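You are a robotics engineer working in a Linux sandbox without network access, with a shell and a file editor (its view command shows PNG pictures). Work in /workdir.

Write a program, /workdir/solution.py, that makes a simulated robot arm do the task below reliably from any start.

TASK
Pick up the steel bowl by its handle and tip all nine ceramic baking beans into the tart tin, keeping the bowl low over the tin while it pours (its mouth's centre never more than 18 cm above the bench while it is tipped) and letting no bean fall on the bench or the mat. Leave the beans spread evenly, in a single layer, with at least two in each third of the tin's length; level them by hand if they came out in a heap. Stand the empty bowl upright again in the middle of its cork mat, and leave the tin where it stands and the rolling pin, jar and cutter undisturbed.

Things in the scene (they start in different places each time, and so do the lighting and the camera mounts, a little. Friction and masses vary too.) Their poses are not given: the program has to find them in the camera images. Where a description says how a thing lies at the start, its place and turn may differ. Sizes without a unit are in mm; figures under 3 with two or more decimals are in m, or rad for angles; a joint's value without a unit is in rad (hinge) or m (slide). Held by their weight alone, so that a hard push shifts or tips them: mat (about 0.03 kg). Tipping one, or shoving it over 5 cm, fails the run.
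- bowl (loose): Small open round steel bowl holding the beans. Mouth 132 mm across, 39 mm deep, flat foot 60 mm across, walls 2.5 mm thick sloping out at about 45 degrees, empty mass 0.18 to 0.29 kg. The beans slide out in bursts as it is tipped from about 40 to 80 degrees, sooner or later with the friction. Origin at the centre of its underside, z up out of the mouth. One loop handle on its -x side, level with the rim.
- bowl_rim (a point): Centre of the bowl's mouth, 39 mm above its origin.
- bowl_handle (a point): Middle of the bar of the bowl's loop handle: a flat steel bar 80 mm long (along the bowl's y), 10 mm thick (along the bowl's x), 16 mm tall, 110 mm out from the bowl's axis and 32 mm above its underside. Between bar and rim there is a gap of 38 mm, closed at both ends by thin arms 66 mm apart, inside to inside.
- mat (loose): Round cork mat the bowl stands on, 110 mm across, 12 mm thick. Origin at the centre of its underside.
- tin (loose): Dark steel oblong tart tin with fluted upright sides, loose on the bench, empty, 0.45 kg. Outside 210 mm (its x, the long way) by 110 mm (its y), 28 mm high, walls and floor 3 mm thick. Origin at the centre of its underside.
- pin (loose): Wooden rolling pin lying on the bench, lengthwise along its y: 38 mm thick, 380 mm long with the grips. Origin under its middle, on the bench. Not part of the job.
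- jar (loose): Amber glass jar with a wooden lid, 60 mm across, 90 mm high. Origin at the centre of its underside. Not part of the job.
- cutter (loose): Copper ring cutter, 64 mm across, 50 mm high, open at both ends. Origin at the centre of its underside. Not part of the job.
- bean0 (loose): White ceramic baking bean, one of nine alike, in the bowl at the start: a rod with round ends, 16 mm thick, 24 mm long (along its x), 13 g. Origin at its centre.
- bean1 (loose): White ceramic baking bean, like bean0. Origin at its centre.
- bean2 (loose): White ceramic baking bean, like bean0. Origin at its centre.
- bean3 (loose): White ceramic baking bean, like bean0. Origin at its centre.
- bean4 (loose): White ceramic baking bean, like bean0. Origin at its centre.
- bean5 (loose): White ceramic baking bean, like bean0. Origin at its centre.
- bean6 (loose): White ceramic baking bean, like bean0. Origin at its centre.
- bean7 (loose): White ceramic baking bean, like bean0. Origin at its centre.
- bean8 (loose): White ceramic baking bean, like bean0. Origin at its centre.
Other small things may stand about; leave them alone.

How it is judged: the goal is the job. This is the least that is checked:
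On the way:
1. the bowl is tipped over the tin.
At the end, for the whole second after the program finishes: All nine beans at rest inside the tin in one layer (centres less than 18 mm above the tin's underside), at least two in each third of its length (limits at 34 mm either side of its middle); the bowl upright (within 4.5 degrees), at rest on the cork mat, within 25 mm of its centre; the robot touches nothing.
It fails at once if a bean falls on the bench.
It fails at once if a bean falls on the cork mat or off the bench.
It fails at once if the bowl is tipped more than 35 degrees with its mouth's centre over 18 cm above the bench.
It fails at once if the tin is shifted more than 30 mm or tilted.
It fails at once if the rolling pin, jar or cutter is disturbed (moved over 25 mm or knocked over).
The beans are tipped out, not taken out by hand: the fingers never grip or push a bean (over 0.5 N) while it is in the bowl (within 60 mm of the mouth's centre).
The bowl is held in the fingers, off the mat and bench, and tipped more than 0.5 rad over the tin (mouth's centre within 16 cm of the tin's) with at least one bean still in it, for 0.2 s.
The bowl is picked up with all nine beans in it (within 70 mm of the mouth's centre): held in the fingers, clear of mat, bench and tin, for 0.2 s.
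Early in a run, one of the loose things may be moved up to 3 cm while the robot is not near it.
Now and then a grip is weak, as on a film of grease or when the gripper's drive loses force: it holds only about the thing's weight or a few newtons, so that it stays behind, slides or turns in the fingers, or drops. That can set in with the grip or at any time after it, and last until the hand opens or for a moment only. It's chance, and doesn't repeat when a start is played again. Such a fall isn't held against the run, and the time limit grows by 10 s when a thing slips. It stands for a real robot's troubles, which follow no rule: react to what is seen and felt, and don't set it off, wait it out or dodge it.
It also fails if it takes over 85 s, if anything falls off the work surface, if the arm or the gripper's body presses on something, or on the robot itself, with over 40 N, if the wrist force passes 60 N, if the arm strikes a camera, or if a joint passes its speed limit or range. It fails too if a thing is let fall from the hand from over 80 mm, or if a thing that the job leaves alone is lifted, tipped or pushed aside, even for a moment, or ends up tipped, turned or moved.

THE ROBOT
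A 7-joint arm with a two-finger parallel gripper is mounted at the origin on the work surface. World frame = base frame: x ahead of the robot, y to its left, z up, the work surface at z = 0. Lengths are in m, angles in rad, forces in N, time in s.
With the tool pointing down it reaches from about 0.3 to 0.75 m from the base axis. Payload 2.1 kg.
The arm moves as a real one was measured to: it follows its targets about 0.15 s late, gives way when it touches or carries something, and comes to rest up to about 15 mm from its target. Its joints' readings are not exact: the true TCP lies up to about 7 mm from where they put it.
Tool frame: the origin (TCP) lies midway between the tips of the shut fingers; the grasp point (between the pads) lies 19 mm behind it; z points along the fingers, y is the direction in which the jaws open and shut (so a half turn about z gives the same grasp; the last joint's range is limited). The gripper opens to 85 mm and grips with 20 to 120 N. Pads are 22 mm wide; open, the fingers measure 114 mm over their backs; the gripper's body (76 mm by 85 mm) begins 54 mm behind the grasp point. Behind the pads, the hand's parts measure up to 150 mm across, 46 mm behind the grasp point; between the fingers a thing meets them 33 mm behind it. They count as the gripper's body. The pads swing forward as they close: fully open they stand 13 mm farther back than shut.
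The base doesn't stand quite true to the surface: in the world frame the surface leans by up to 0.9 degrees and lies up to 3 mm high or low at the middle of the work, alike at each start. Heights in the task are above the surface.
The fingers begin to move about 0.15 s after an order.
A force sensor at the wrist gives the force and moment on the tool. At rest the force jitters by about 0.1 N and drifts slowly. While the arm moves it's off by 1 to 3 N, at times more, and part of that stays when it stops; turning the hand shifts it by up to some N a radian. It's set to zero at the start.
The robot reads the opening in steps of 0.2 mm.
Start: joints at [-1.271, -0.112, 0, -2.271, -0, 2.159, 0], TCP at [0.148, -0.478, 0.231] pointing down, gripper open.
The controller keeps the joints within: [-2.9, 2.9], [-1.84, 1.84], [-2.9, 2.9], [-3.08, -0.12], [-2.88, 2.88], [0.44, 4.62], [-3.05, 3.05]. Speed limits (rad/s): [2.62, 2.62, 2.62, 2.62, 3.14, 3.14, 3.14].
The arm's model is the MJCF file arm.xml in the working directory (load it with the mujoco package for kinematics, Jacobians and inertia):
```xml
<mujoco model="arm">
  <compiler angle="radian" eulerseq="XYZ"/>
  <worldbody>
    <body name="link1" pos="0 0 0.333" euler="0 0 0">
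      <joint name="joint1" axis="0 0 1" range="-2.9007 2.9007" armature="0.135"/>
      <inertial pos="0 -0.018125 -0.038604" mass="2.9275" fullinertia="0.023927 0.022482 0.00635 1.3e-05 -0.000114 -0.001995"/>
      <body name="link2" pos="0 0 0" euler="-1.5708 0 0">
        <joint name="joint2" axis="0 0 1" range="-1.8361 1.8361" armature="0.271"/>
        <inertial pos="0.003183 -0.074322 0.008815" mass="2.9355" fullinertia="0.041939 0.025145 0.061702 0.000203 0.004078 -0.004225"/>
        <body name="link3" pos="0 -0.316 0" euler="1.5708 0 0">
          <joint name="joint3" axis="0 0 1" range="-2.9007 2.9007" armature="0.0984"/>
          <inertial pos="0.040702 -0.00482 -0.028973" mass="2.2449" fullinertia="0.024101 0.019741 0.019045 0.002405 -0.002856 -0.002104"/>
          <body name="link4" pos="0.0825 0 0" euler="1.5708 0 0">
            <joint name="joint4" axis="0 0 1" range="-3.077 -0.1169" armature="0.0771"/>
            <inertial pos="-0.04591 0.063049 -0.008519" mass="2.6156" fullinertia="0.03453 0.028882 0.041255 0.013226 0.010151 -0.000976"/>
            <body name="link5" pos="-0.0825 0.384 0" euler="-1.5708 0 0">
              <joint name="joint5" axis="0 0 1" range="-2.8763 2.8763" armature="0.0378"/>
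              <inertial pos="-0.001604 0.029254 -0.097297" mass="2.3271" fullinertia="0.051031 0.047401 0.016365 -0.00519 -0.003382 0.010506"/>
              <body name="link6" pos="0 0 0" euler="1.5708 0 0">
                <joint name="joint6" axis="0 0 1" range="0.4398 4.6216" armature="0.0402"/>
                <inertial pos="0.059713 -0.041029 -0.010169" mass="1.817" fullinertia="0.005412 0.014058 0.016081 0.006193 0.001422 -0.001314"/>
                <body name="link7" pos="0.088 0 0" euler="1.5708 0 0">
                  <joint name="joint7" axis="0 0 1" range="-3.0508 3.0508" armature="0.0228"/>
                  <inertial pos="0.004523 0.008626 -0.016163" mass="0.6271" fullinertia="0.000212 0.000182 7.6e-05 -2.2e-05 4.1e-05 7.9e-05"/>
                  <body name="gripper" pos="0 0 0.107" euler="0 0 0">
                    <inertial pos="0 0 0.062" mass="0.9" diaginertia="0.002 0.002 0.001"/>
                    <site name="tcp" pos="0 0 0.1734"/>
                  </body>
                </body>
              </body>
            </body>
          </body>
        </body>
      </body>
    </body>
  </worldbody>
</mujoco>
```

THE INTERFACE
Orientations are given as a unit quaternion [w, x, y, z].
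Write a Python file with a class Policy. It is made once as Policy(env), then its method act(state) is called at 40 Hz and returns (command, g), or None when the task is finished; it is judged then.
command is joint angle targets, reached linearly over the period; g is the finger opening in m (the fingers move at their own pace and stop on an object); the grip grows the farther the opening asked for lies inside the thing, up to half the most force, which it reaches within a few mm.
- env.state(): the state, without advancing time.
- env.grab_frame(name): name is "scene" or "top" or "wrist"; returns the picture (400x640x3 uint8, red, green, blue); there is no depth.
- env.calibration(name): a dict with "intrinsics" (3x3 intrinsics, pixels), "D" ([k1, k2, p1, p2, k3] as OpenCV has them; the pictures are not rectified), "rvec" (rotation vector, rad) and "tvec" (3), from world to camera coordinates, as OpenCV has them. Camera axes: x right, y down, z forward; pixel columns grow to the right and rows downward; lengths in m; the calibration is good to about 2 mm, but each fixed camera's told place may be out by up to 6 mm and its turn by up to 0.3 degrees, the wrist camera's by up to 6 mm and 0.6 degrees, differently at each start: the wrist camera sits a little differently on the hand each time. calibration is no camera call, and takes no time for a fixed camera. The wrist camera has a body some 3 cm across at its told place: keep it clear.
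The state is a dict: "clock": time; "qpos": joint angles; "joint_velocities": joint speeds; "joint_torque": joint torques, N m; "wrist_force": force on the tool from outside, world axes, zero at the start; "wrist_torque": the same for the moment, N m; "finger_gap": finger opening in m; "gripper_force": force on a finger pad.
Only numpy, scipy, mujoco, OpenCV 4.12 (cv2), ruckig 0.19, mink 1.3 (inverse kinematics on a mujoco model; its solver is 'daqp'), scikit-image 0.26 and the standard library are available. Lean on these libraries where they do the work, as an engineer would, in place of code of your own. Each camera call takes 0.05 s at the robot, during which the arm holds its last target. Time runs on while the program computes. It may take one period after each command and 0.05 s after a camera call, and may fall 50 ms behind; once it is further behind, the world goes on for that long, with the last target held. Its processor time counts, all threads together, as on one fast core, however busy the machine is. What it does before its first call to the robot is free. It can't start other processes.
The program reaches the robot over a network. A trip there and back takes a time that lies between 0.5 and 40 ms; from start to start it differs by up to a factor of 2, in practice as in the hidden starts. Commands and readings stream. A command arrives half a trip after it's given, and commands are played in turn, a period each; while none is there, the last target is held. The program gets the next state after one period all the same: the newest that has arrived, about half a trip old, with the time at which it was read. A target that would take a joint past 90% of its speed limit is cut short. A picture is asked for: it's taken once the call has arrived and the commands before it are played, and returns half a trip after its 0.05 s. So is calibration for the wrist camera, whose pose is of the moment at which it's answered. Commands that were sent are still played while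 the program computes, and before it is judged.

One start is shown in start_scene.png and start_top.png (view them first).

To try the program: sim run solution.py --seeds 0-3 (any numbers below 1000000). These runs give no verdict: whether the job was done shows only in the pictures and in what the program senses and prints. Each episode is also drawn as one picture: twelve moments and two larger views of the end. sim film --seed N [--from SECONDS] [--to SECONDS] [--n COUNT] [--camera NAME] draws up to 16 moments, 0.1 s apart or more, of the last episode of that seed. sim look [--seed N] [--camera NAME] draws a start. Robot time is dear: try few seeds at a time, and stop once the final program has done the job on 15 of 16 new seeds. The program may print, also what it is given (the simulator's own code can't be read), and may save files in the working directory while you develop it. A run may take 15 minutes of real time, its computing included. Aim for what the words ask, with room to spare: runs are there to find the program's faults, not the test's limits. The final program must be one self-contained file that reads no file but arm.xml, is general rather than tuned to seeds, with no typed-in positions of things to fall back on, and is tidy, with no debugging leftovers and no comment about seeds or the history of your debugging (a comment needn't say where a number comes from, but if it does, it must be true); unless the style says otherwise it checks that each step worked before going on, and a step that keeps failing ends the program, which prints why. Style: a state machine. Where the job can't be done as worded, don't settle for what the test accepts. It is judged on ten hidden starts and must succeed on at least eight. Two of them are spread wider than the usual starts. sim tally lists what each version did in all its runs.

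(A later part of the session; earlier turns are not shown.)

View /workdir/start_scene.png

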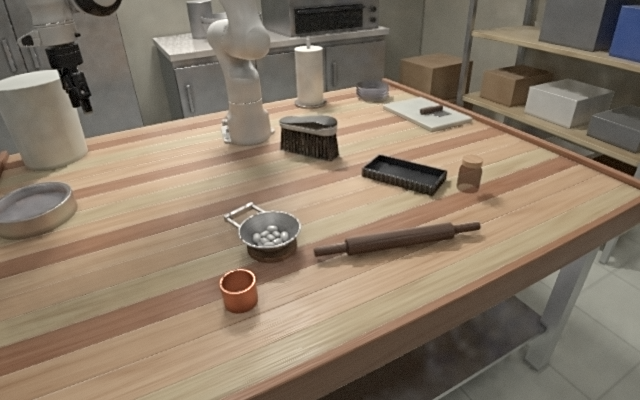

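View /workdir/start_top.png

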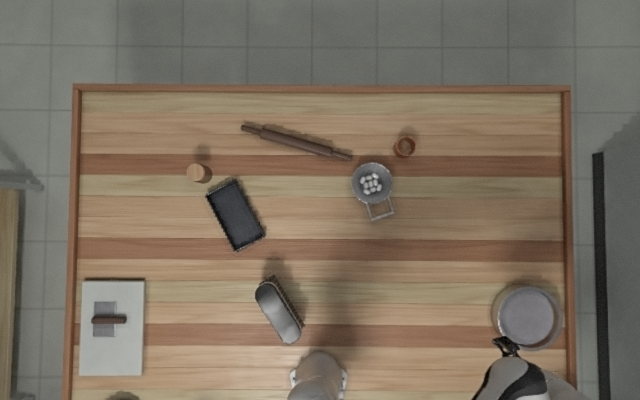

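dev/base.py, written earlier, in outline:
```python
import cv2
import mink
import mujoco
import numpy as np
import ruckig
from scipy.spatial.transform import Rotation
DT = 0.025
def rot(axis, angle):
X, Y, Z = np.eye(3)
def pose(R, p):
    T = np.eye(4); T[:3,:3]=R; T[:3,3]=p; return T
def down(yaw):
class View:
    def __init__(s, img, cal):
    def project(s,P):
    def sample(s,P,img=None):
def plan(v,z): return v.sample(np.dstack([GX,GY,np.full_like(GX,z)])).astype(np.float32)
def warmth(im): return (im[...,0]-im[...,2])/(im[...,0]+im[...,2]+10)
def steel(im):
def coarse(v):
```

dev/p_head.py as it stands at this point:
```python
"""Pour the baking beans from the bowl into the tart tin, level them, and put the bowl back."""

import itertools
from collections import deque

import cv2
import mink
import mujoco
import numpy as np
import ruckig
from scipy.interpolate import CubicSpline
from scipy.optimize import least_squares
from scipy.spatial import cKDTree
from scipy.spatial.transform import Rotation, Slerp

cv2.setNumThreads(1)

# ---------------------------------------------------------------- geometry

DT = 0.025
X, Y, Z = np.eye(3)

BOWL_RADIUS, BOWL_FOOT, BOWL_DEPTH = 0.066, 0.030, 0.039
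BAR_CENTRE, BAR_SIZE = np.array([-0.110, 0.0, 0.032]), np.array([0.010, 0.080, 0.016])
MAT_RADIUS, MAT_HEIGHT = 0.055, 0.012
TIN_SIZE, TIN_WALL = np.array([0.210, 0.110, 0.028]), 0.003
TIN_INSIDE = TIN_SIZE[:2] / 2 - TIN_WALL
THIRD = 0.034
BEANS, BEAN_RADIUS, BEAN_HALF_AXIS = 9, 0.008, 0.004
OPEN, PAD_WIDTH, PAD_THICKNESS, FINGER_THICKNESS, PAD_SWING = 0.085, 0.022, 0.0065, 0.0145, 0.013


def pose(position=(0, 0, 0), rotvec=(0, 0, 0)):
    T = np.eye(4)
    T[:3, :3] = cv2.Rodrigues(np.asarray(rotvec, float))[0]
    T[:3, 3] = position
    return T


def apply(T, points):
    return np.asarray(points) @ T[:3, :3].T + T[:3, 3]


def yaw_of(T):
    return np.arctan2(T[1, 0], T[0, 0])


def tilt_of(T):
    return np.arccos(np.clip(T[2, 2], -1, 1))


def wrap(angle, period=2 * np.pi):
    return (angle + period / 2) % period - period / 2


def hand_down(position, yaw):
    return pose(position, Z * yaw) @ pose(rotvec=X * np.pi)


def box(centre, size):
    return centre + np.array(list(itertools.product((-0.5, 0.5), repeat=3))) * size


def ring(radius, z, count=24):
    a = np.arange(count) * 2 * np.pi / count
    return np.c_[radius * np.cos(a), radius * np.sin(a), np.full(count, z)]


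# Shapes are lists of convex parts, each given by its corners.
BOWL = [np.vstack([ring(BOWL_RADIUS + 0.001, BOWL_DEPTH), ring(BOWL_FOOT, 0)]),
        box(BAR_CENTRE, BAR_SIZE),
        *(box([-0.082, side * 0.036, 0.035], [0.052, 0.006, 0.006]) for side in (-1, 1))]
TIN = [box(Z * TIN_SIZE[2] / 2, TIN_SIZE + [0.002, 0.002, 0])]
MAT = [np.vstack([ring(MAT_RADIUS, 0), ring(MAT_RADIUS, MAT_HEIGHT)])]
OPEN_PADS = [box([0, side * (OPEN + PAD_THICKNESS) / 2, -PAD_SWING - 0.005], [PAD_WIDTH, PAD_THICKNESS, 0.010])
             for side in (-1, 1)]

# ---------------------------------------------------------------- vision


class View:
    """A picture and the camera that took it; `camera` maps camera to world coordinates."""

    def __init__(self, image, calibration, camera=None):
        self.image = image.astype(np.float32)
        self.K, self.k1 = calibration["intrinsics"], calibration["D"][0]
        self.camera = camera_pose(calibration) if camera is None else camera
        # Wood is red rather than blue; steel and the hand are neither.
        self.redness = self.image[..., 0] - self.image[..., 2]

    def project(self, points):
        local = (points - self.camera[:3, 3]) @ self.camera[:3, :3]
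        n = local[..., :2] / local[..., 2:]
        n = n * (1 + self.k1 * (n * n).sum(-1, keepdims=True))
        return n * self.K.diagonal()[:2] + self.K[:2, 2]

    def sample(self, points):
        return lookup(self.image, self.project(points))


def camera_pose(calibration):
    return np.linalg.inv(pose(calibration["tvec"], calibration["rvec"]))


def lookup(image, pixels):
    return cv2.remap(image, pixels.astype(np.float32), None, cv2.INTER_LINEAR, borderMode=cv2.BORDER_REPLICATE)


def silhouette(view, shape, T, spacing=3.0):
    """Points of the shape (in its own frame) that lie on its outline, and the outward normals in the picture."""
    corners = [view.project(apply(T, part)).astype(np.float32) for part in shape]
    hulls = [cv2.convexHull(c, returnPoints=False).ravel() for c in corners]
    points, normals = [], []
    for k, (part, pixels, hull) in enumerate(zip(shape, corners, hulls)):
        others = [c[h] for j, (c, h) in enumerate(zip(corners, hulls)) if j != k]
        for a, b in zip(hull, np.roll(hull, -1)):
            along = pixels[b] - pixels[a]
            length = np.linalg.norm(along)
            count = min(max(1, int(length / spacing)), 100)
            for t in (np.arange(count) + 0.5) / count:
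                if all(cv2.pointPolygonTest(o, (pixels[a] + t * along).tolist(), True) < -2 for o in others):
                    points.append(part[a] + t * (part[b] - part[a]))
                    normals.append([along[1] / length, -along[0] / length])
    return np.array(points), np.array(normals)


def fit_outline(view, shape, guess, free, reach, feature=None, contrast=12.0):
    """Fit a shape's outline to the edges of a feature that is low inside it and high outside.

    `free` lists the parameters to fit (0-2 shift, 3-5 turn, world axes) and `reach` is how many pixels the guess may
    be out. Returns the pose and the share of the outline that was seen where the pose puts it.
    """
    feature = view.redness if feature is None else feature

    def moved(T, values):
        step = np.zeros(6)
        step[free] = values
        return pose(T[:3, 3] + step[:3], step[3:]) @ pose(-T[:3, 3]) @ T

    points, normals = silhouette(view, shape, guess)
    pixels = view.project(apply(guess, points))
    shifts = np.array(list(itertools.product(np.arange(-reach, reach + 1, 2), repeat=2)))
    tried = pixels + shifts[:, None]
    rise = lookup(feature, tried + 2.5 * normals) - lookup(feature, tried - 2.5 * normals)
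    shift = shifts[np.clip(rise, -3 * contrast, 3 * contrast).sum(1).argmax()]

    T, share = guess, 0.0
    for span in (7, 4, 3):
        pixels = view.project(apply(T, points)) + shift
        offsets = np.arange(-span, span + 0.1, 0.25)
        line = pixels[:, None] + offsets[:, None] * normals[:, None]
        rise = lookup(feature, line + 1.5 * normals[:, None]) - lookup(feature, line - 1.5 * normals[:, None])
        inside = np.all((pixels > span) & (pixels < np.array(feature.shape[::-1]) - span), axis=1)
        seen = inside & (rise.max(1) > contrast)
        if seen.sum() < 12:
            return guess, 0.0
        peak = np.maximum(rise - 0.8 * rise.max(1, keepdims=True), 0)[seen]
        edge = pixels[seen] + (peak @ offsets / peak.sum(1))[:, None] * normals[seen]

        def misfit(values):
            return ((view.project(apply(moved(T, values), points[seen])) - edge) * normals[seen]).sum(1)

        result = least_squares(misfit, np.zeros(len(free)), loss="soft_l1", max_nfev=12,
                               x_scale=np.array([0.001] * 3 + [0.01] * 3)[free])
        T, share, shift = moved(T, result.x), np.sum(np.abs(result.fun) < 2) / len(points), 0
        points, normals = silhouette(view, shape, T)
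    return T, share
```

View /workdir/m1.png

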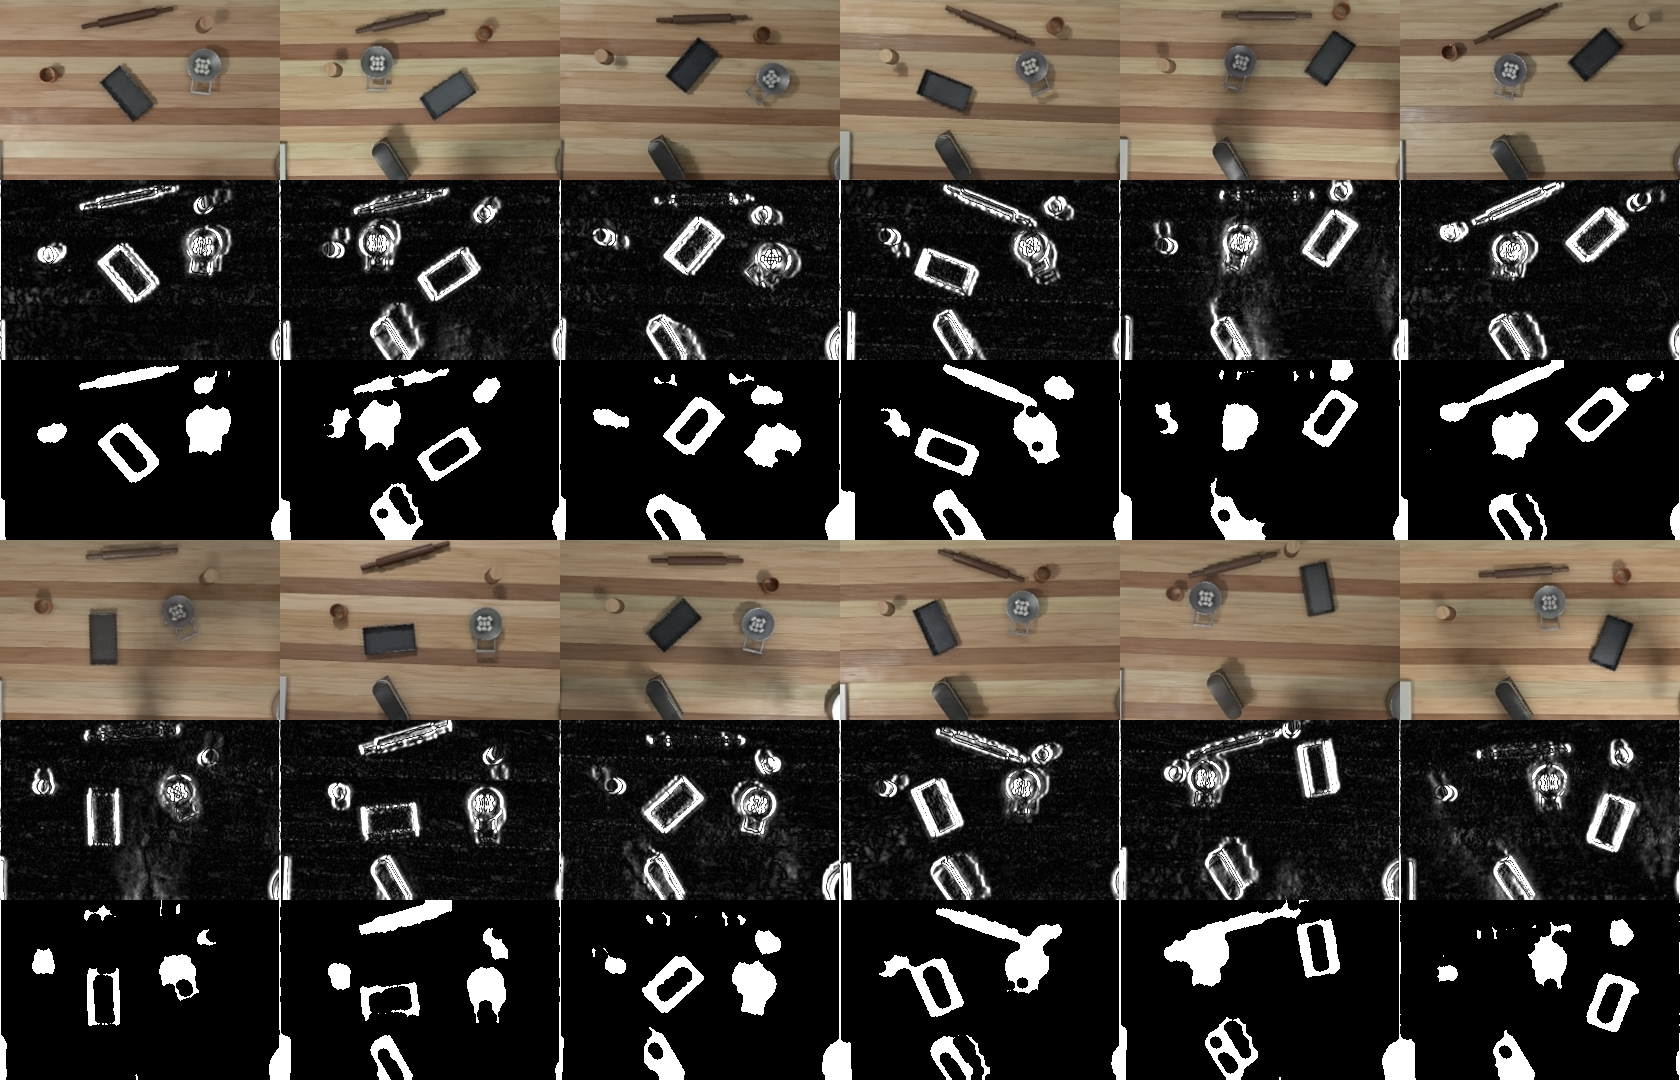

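```bash
cd /workdir; cat > dev/a.py <<'E'
import pickle,glob,sys,time
sys.path.insert(0,'dev')
from base import *
cal=pickle.load(open(sorted(glob.glob('dev/data/p0*'))[0],'rb'))['top'][1]
out=[]
for i in range(8,20):
    v=View(cv2.imread(f'pics/look_{i}.png')[...,::-1].copy(),cal)
    im=plan(v,0.045)
    L=np.log(cv2.GaussianBlur(im,(0,0),.8)+3)
    D=np.roll(L,2,1)-np.roll(L,-2,1)
    g=np.ptp(D,axis=2); h=np.abs(D[...,0]-D[...,1])
    out.append(np.vstack([im[::-1,::-1,::-1],np.dstack([np.clip(g*2000,0,255)[::-1,::-1]]*3),np.dstack([np.clip(h*4000,0,255)[::-1,::-1]]*3),np.dstack([((h>.04)*255)[::-1,::-1]]*3)]))
cv2.imwrite('m1.png',np.vstack([np.hstack(out[:6]),np.hstack(out[6:])]).astype(np.uint8))
E
python dev/a.py
```

View /workdir/m1.png

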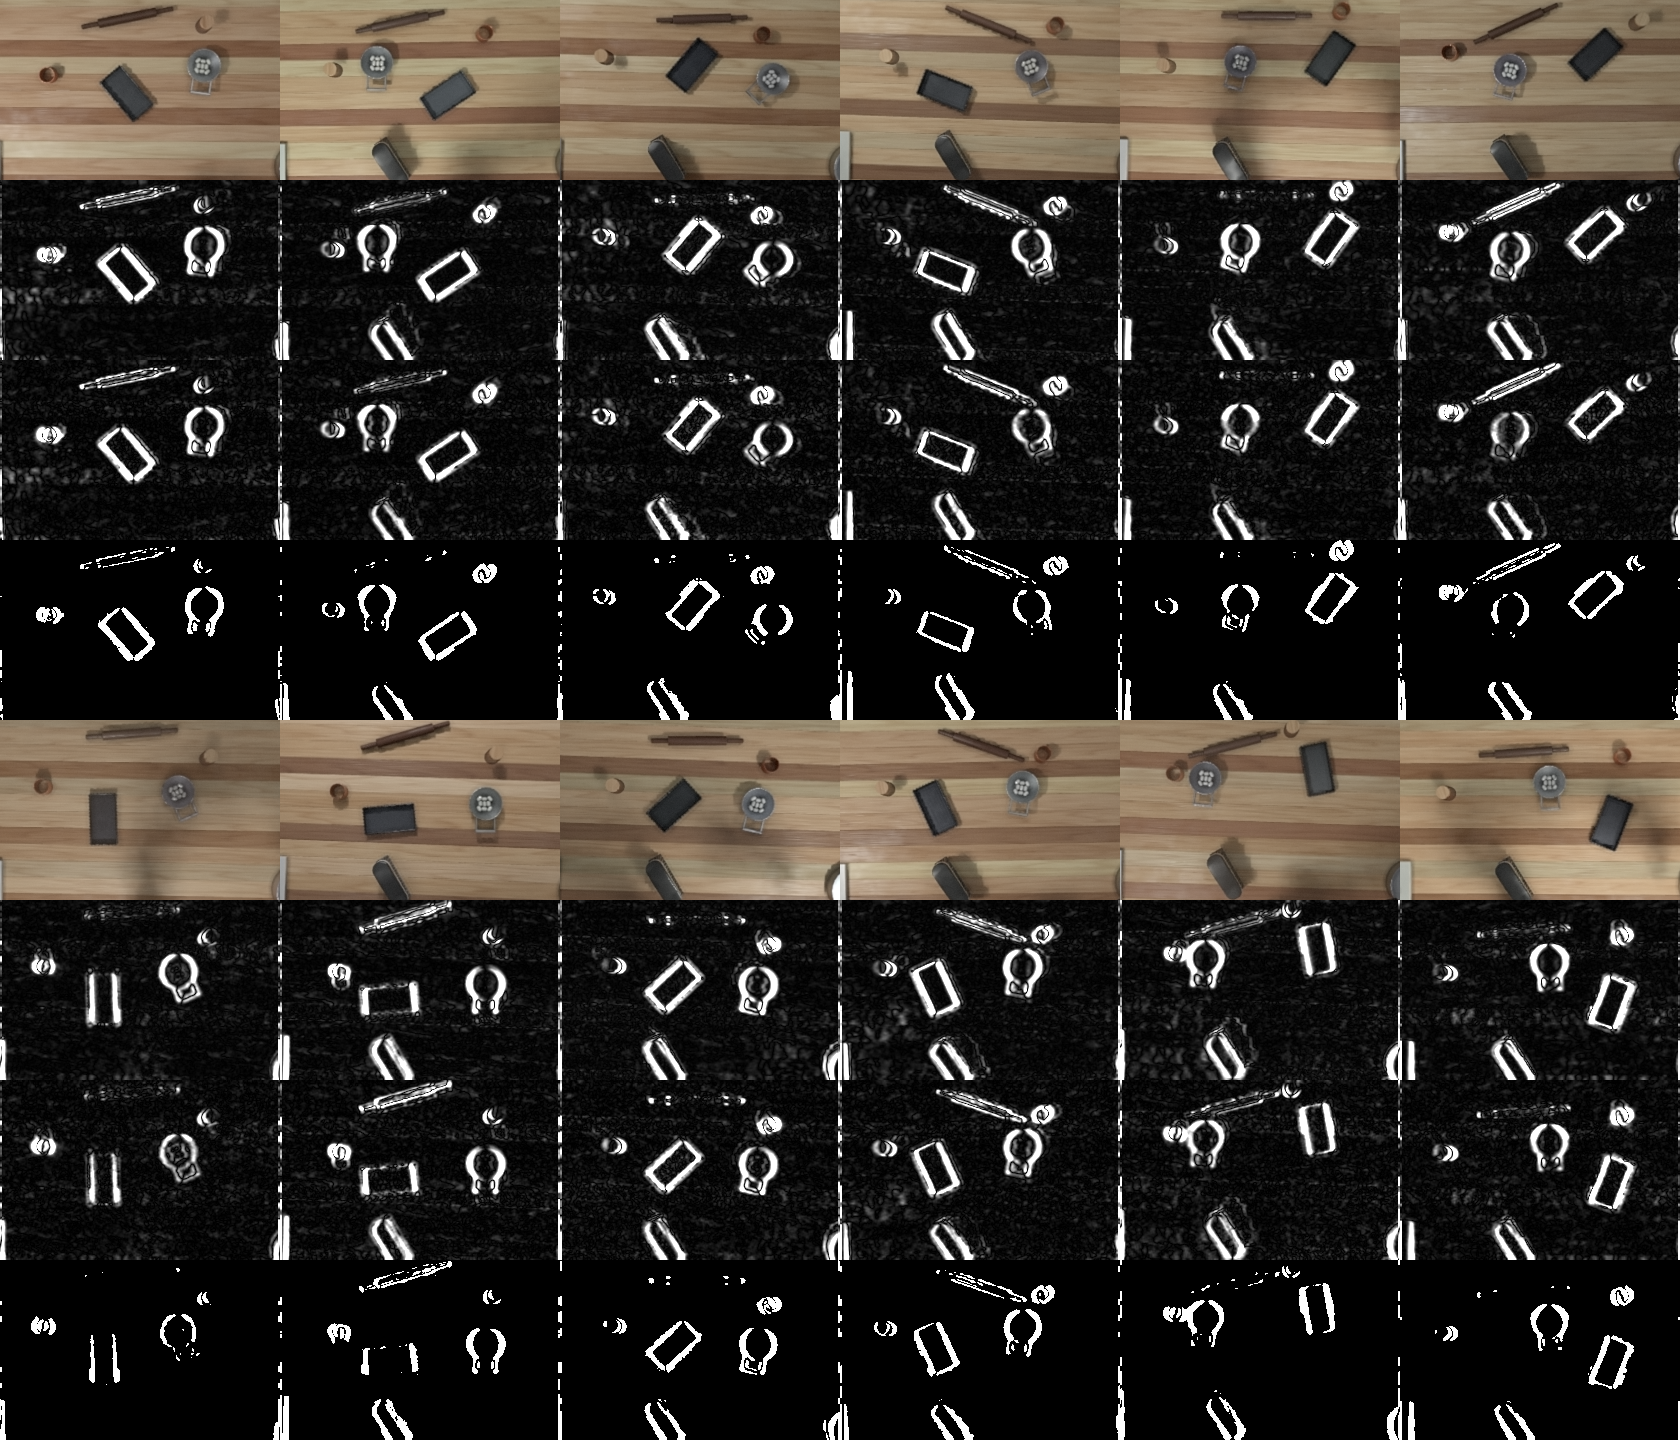

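```bash
cd /workdir; cat > dev/p_top.py <<'E'

CELL = 0.004
GRID = np.dstack(np.meshgrid(np.arange(0.12, 0.94, CELL), np.arange(-0.56, 0.56, CELL), indexing="ij"))


def plan_view(view, z):
    """The picture redrawn on the grid, as if everything in it were at height z."""
    return view.sample(np.dstack([GRID, np.full(GRID.shape[:2], z)]))


def steel_map(picture, bench):
    """1 where the picture is grey, 0 where it is as warm in colour as most of the bench."""
    def warmth(p):
        return (p[..., 0] - p[..., 2]) / (p[..., 0] + p[..., 2] + 10)
    return np.clip(2 - 2.5 * warmth(picture) / np.median(warmth(bench)), 0, 1)


def outside_box(points, half_size):
    return np.max(np.abs(points[..., :2]) - half_size, axis=-1)


def best_match(feature, distance, size, yaws, band=0.02):
    """Where on the grid an outline has the feature high just inside it and low just outside: (score, pose)."""
    k = np.arange(-round(size / CELL), round(size / CELL) + 1) * CELL
    offsets = np.dstack(np.meshgrid(k, k, indexing="ij"))
    found = []
    for yaw in yaws:
        d = distance(offsets @ pose(rotvec=Z * yaw)[:2, :2])
        inner, outer = (d < 0) & (d > -band), (d > CELL) & (d < band)
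        score = cv2.filter2D(feature, -1, (inner / inner.sum() - outer / outer.sum()).astype(np.float32))
        score[np.linalg.norm(GRID, axis=2) < 0.28] = 0
        cell = np.unravel_index(score.argmax(), score.shape)
        found.append((score[cell], pose([*GRID[cell], 0], Z * yaw)))
    return max(found, key=lambda f: f[0])


def find_tin(view):
    plan = plan_view(view, TIN_SIZE[2])
    _, guess = best_match(steel_map(plan, plan), lambda p: outside_box(p, TIN_SIZE[:2] / 2), 0.145,
                          np.radians(np.arange(0, 180, 9)))
    return fit_outline(view, TIN, guess, [0, 1, 5], 4)


def find_bowl(view, z):
    plan = plan_view(view, z + BOWL_DEPTH)
    _, guess = best_match(steel_map(plan, plan), lambda p: np.linalg.norm(p, axis=-1) - BOWL_RADIUS, 0.09, [0])
    guess[2, 3] = z
    loop = np.linspace([-0.065, -0.036, 0.036], [-0.110, -0.036, 0.036], 10)
    loop = np.vstack([loop, loop * [1, -1, 1], np.linspace(loop[-1], loop[-1] * [1, -1, 1], 14)])
    turned = [guess @ pose(rotvec=Z * yaw) for yaw in np.radians(np.arange(0, 360, 3))]
    on_loop = steel_map(view.sample(np.array([apply(T, loop) for T in turned])), plan).mean(1)
    beside = steel_map(view.sample(np.array([apply(T, loop * [1.15, 1.5, 1]) for T in turned])), plan).mean(1)
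    return fit_outline(view, BOWL, turned[np.argmax(on_loop - beside)], [0, 1, 5], 2)


class Obstacles:
    """Everything on the bench but the tin and the bowl, as upright columns."""

    PIN_HALF, PIN_HEIGHT, OTHER_HEIGHT = np.array([0.019, 0.19]), 0.038, 0.095

    def __init__(self, view, tin, bowl):
        plan = np.log(cv2.GaussianBlur(plan_view(view, 0.045), (0, 0), 0.8) + 3)
        cells = np.dstack([GRID, np.zeros(GRID.shape[:2])])
        near_bowl = apply(np.linalg.inv(bowl), cells)
        known = ((outside_box(apply(np.linalg.inv(tin), cells), TIN_SIZE[:2] / 2) < 0.022)
                 | (np.linalg.norm(near_bowl[..., :2], axis=2) < BOWL_RADIUS + 0.02)
                 | (outside_box(near_bowl - [-0.08, 0, 0], [0.035, 0.04]) < 0.022))
        # The planks run along y, so a change of hue along y is the edge of a thing; shadows keep the hue.
        hue = plan[..., 0] - plan[..., 1]
        edges = np.pad(np.abs(hue[:, 4:] - hue[:, :-4]) > 0.037, ((0, 0), (2, 2)))
        dark = np.where(known, 0, np.clip(np.median(plan[..., 1], axis=1, keepdims=True) - plan[..., 1], 0, 0.6))
        _, pin = best_match(dark.astype(np.float32), lambda p: outside_box(p, self.PIN_HALF * [0.8, 1]), 0.215,
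                            np.radians(np.arange(0, 180, 4)))
        off_pin = outside_box(apply(np.linalg.inv(pin), cells), self.PIN_HALF)
        height = np.where(off_pin < 0, self.PIN_HEIGHT, self.OTHER_HEIGHT * (edges & ~known & (off_pin > 0.02)))
        height = cv2.dilate(height, np.ones((3, 3)))[::3, ::3]
        self.places, self.heights = GRID[::3, ::3][height > 0], height[height > 0]

    def clearance(self, balls):
        """The least distance from any of the balls (x, y, z, radius) to a column."""
        least = np.inf
        for height in np.unique(self.heights):
            across = cKDTree(self.places[self.heights == height]).query(balls[:, :2])[0]
            least = min(least, np.min(np.hypot(across, np.maximum(balls[:, 2] - height, 0)) - balls[:, 3]))
        return least

E
cat > dev/p_arm.py <<'E'

# ---------------------------------------------------------------- the arm

JOINT_LOW = np.array([-2.7, -1.6, -2.7, -2.85, -2.7, 0.9, -2.85])
JOINT_HIGH = np.array([2.7, 1.6, 2.7, -0.35, 2.7, 4.4, 2.85])
JOINT_SPEED = np.array([1.1, 1.1, 1.1, 1.2, 1.5, 1.5, 1.8])

# The hand and wrist as balls in the tool frame, and the bowl in its own: x, y, z, radius.
HAND_BALLS = np.array([[0, 0, -0.025, 0.030], [0, 0.042, -0.075, 0.028], [0, -0.042, -0.075, 0.028],
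                       [0, 0, -0.115, 0.048], [-0.068, -0.005, -0.142, 0.030], [0, 0, -0.190, 0.060],
                       [0, 0, -0.280, 0.075]])
BOWL_BALLS = np.vstack([np.c_[ring(0.052, 0.036, 10), np.full(10, 0.016)],
                        np.c_[ring(0.025, 0.015, 5), np.full(5, 0.016)]])


def place_balls(balls, poses):
    return np.vstack([np.c_[apply(T, balls[:, :3]), balls[:, 3]] for T in poses])


def between(start, end, step=0.02, turn=0.12):
    """Poses on the straight way from one pose (left out) to another."""
    turns = Rotation.from_matrix([start[:3, :3], end[:3, :3]])
    shift = end[:3, 3] - start[:3, 3]
    count = int(max(np.linalg.norm(shift) / step, (turns[0].inv() * turns[1]).magnitude() / turn)) + 1
    shares = np.arange(1, count + 1) / count
    return [pose(start[:3, 3] + s * shift, r) for s, r in zip(shares, Slerp([0, 1], turns)(shares).as_rotvec())]


class Arm:
    """Kinematics, and the servo that makes the soft, sticky joints follow a reference."""

    LAG = 8  # periods by which the readings trail the reference
    JOINT_STIFFNESS = np.diag([40.0, 30, 50, 25, 35, 25, 10])
    FLANGE_STIFFNESS = np.diag([400.0, 400, 400, 12, 12, 12])
    FRICTION = np.array([0.7, 0.75, 0.5, 0.7, 0.6, 0.65, 0.25])

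    def __init__(self):
        self.model = mujoco.MjModel.from_xml_path("arm.xml")
        self.model.jnt_range[:] = np.c_[JOINT_LOW, JOINT_HIGH]
        self.config = mink.Configuration(self.model)
        self.reach = mink.FrameTask("tcp", "site", position_cost=1.0, orientation_cost=0.4, lm_damping=0.05)
        self.posture = mink.PostureTask(self.model, cost=0.004)
        self.limits = [mink.ConfigurationLimit(self.model)]
        self.references = deque(maxlen=self.LAG + 1)
        self.trim = np.zeros(7)

    def hand(self, q):
        self.config.update(q)
        return self.config.get_transform_frame_to_world("tcp", "site").as_matrix()

    def solve(self, target, q, tolerance=3e-4):
        """Joint angles near q that put the hand at the target, or None."""
        self.config.update(q)
        self.reach.set_target(mink.SE3.from_matrix(target))
        for _ in range(25):
            self.posture.set_target(self.config.q)
            step = mink.solve_ik(self.config, [self.reach, self.posture], 1.0, "daqp", 1e-6, limits=self.limits)
            self.config.integrate_inplace(step, 1.0)
            if np.abs(self.reach.compute_error(self.config)).max() < tolerance:
                return self.config.q.copy()
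        return None

    def solve_afresh(self, target):
        """Joint angles for the target with the elbow up, wherever the arm is now; or None."""
        bearing = np.arctan2(target[1, 3], target[0, 3])
        last = np.clip(wrap(bearing - yaw_of(target)), JOINT_LOW[6], JOINT_HIGH[6])
        return self.solve(target, np.array([bearing, 0.3, 0, -2.0, 0, 2.3, last]))

    def solve_path(self, targets, q, tolerance=3e-4):
        path = [q]
        for target in targets:
            path.append(self.solve(target, path[-1], tolerance))
            if path[-1] is None:
                return None
        return np.array(path)

    def command(self, reference, q):
        speed = (reference - self.references[-1]) / DT if self.references else np.zeros(7)
        self.references.append(reference)
        error = np.clip(self.references[0] - q, -0.05, 0.05)
        self.trim = np.clip(self.trim + 2.0 * DT * np.clip(error, -0.02, 0.02), -0.08, 0.08)
        self.config.update(q)
        J = self.config.get_frame_jacobian("gripper", "body")
        stiffness = self.JOINT_STIFFNESS + J.T @ self.FLANGE_STIFFNESS @ J
        unstick = np.linalg.solve(stiffness, self.FRICTION * np.tanh((speed + 4 * error) / 0.02))
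        return reference + error + self.trim + unstick


def timed(path, durations, ramp=0.35):
    """Samples, a period apart, of a joint path whose steps take the given times, with a smooth start and stop."""
    durations = np.maximum(np.maximum(durations, 1e-3), np.max(np.abs(np.diff(path, axis=0)) / JOINT_SPEED, axis=1))
    knots = np.r_[0, np.cumsum(durations)]
    request, progress = ruckig.InputParameter(1), ruckig.Trajectory(1)
    request.target_position, request.max_velocity = [knots[-1]], [1.0]
    request.max_acceleration, request.max_jerk = [1 / ramp], [10 / ramp]
    ruckig.Ruckig(1).calculate(request, progress)
    times = np.arange(DT, progress.duration + DT, DT)
    return PchipInterpolator(knots, path)([progress.at_time(t)[0][0] for t in times])

E
sed -i 's/import CubicSpline/import PchipInterpolator/' dev/p_head.py
cat > dev/p_pour.py <<'E'

# ---------------------------------------------------------------- the pour

CARRY_LOW, CARRY_HIGH = 0.048, 0.115  # heights of the bowl's underside
GRIP_DEPTH = 0.017  # from the fingertips to the middle of the bar
# Tilt in degrees, the lip's place along the tin, and seconds to get there.
POUR = [(25, 0.050, 0.0), (38, 0.050, 0.6), (70, -0.055, 5.0), (82, -0.055, 1.0), (92, -0.050, 0.5)]


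def grip_on_handle(flip, lean):
    """The hand in the bowl's frame: jaws across the bar, leaning along it."""
    return (pose(BAR_CENTRE, X * lean) @ hand_down([0, 0, 0], flip * np.pi / 2)) @ pose(Z * GRIP_DEPTH)


def pouring(trough, spout, tilt, along):
    """The bowl tipped along the trough's x, over the point of its rim at bearing `spout`, just clear of the tin."""
    foot_below_lip = max(0.0, BOWL_DEPTH * np.cos(tilt) - (BOWL_RADIUS - BOWL_FOOT) * np.sin(tilt))
    lip = pose([along, 0, TIN_SIZE[2] + 0.008 + foot_below_lip], Y * tilt)
    return trough @ lip @ pose([-BOWL_RADIUS, 0, -BOWL_DEPTH]) @ pose(rotvec=-Z * spout)


def raised(T, z):
    """The pose stood upright at height z."""
    return pose([*T[:2, 3], z], Z * yaw_of(T))


def carry(start, end, turn, count):
    """Upright poses from one to another, turning about the vertical the way that is nearest to `turn`."""
    turn += wrap(yaw_of(end) - yaw_of(start) - turn)
    return [pose(start[:3, 3] + s * (end[:3, 3] - start[:3, 3]), Z * (yaw_of(start) + s * turn))
            for s in np.arange(1, count + 1) / count]


class PourPlan:
    """One way to hold the bowl and to tip it, and what it costs in effort and risk."""

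    def __init__(self, flip, lean, end, spout):
        self.flip, self.lean, self.end, self.spout = flip, lean, end, spout
        self.grip = grip_on_handle(flip, lean)
        self.height = CARRY_LOW

    def bowl_at(self, tin, degrees, along):
        return pouring(tin @ pose(rotvec=Z * self.end), self.spout, np.radians(degrees), along)

    def ready(self, tin):
        """The bowl upright over the tin, before and after the pour."""
        return raised(self.bowl_at(tin, 0, POUR[0][1]), tin[2, 3] + self.height)

    def cost(self, arm, obstacles, bowl, tin, q):
        self.q_grip = arm.solve_afresh(bowl @ self.grip)
        if self.q_grip is None:
            return np.inf
        for self.height in (CARRY_LOW, CARRY_HIGH):
            way = carry(raised(bowl, tin[2, 3] + self.height), self.ready(tin), 0, 6)
            if min(obstacles.clearance(place_balls(BOWL_BALLS, way)),
                   obstacles.clearance(place_balls(HAND_BALLS, [T @ self.grip for T in way]))) > 0.008:
                break
        bowls = way + [self.bowl_at(tin, degrees, along) for degrees, along, _ in POUR]
        hands = [T @ self.grip for T in bowls]
        path = arm.solve_path(hands, self.q_grip, tolerance=4e-3)
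        if path is None:
            return np.inf
        balls = place_balls(HAND_BALLS, [bowl @ self.grip] + hands)
        room = min(obstacles.clearance(balls), np.min(np.linalg.norm(balls[:, :2], axis=1) - balls[:, 3]) - 0.14)
        spare = np.minimum(path - JOINT_LOW, JOINT_HIGH - path).min()
        seconds = np.max(np.abs(np.diff(np.vstack([q, path]), axis=0)) / JOINT_SPEED, axis=1).sum()
        return seconds + 150 * max(0, 0.04 - room) + 8 * max(0, 0.3 - spare) + 1.5 * (self.height == CARRY_HIGH)


def plan_pour(arm, obstacles, bowl, tin, q):
    # The hand leans away from the spout, so that it passes through upright half way through the pour.
    plans = [PourPlan(flip, side * np.radians(30), end, side * np.radians(spout))
             for flip in (1, -1) for side in (1, -1) for end in (0, np.pi) for spout in (90, 60)]
    plans = [p for p in plans if abs(wrap(yaw_of(p.ready(tin)) - yaw_of(bowl))) < np.radians(125)]
    costs = [p.cost(arm, obstacles, bowl, tin, q) for p in plans]
    return plans[np.argmin(costs)] if np.isfinite(min(costs)) else None

E
cat > dev/a.py <<'E'
import pickle,glob,sys,time
exec(''.join(open(f'dev/p_{n}.py').read() for n in ('head','top','arm','pour')))
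np.set_printoptions(precision=2,suppress=True,linewidth=200)
cal=pickle.load(open(sorted(glob.glob('dev/data/p0*'))[0],'rb'))['top'][1]
arm=Arm();out=[]
for i in range(8,20):
    v=View(cv2.imread(f'pics/look_{i}.png')[...,::-1].copy(),cal)
    t0=time.time();tin,a=find_tin(v);bowl,b=find_bowl(v,.012);t1=time.time();ob=Obstacles(v,tin,bowl);t2=time.time()
    p=plan_pour(arm,ob,bowl,tin,np.array([0,.3,0,-2,0,2.3,0]));t3=time.time()
    print(i-8,round(a,2),round(b,2),np.array([t1-t0,t2-t1,t3-t2]),p.flip,np.degrees([p.lean,p.end,p.spout]),p.height,p.cost(arm,ob,bowl,tin,np.array([0,.3,0,-2,0,2.3,0])),p.q_grip,np.degrees(wrap(yaw_of(p.ready(tin)) - yaw_of(bowl))))
    im=np.ascontiguousarray(v.image[...,::-1].astype(np.uint8))
    for pl,h in zip(ob.places,ob.heights): cv2.circle(im,v.project(np.r_[pl,.04]).astype(int).tolist(),1,(0,0,255) if h>.05 else (255,0,0),-1)
    for T in (bowl,p.bowl_at(tin,*POUR[0][:2]),p.bowl_at(tin,*POUR[-1][:2])):
        for u in v.project(apply(T,silhouette(v,BOWL,T,1)[0])): cv2.circle(im,u.astype(int).tolist(),0,(0,255,0),-1)
        cv2.polylines(im,[v.project(apply(T@p.grip,[[0,0,0],[0,0,-.28]])).astype(np.int32)],False,(0,255,255))
    out.append(im[80:380,120:520])
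cv2.imwrite('m1.png',np.vstack([np.hstack(out[i:i+4]) for i in (0,4,8)]))
E
python dev/a.py
```

View /workdir/m1.png

```text
0 1.0 0.98 [0.23 0.39 0.17] 1 [-30. 180. -60.] 0.115 6.005415430620614 [-0.06  0.44 -0.26 -2.2  -0.79  2.55 -1.02] -70.73738918846291
1 1.0 0.94 [0.22 0.37 0.16] -1 [30.  0. 60.] 0.048 3.2997435936298376 [-0.08  0.4   0.27 -2.26  0.85  2.59  1.01] 64.74960215928563
2 1.0 0.82 [0.23 0.37 0.22] 1 [-30. 180. -90.] 0.048 3.45840935704675 [-0.16  0.52 -0.09 -1.99 -0.47  2.15 -0.66] 97.60763222945776
3 0.99 0.85 [0.21 0.37 0.15] 1 [-30. 180. -60.] 0.048 2.9347325103609867 [ 0.19  0.46 -0.64 -2.33 -1.03  3.   -1.29] -73.41701004554827
Traceback (most recent call last):
  File "/workdir/dev/a.py", line 10, in <module>
    print(i-8,round(a,2),round(b,2),np.array([t1-t0,t2-t1,t3-t2]),p.flip,np.degrees([p.lean,p.end,p.spout]),p.height,p.cost(arm,ob,bowl,tin,np.array([0,.3,0,-2,0,2.3,0])),p.q_grip,np.degrees(wrap(yaw_of(p.ready(tin)) - yaw_of(bowl))))
                                                                  ^^^^^^
AttributeError: 'NoneType' object has no attribute 'flip'
```

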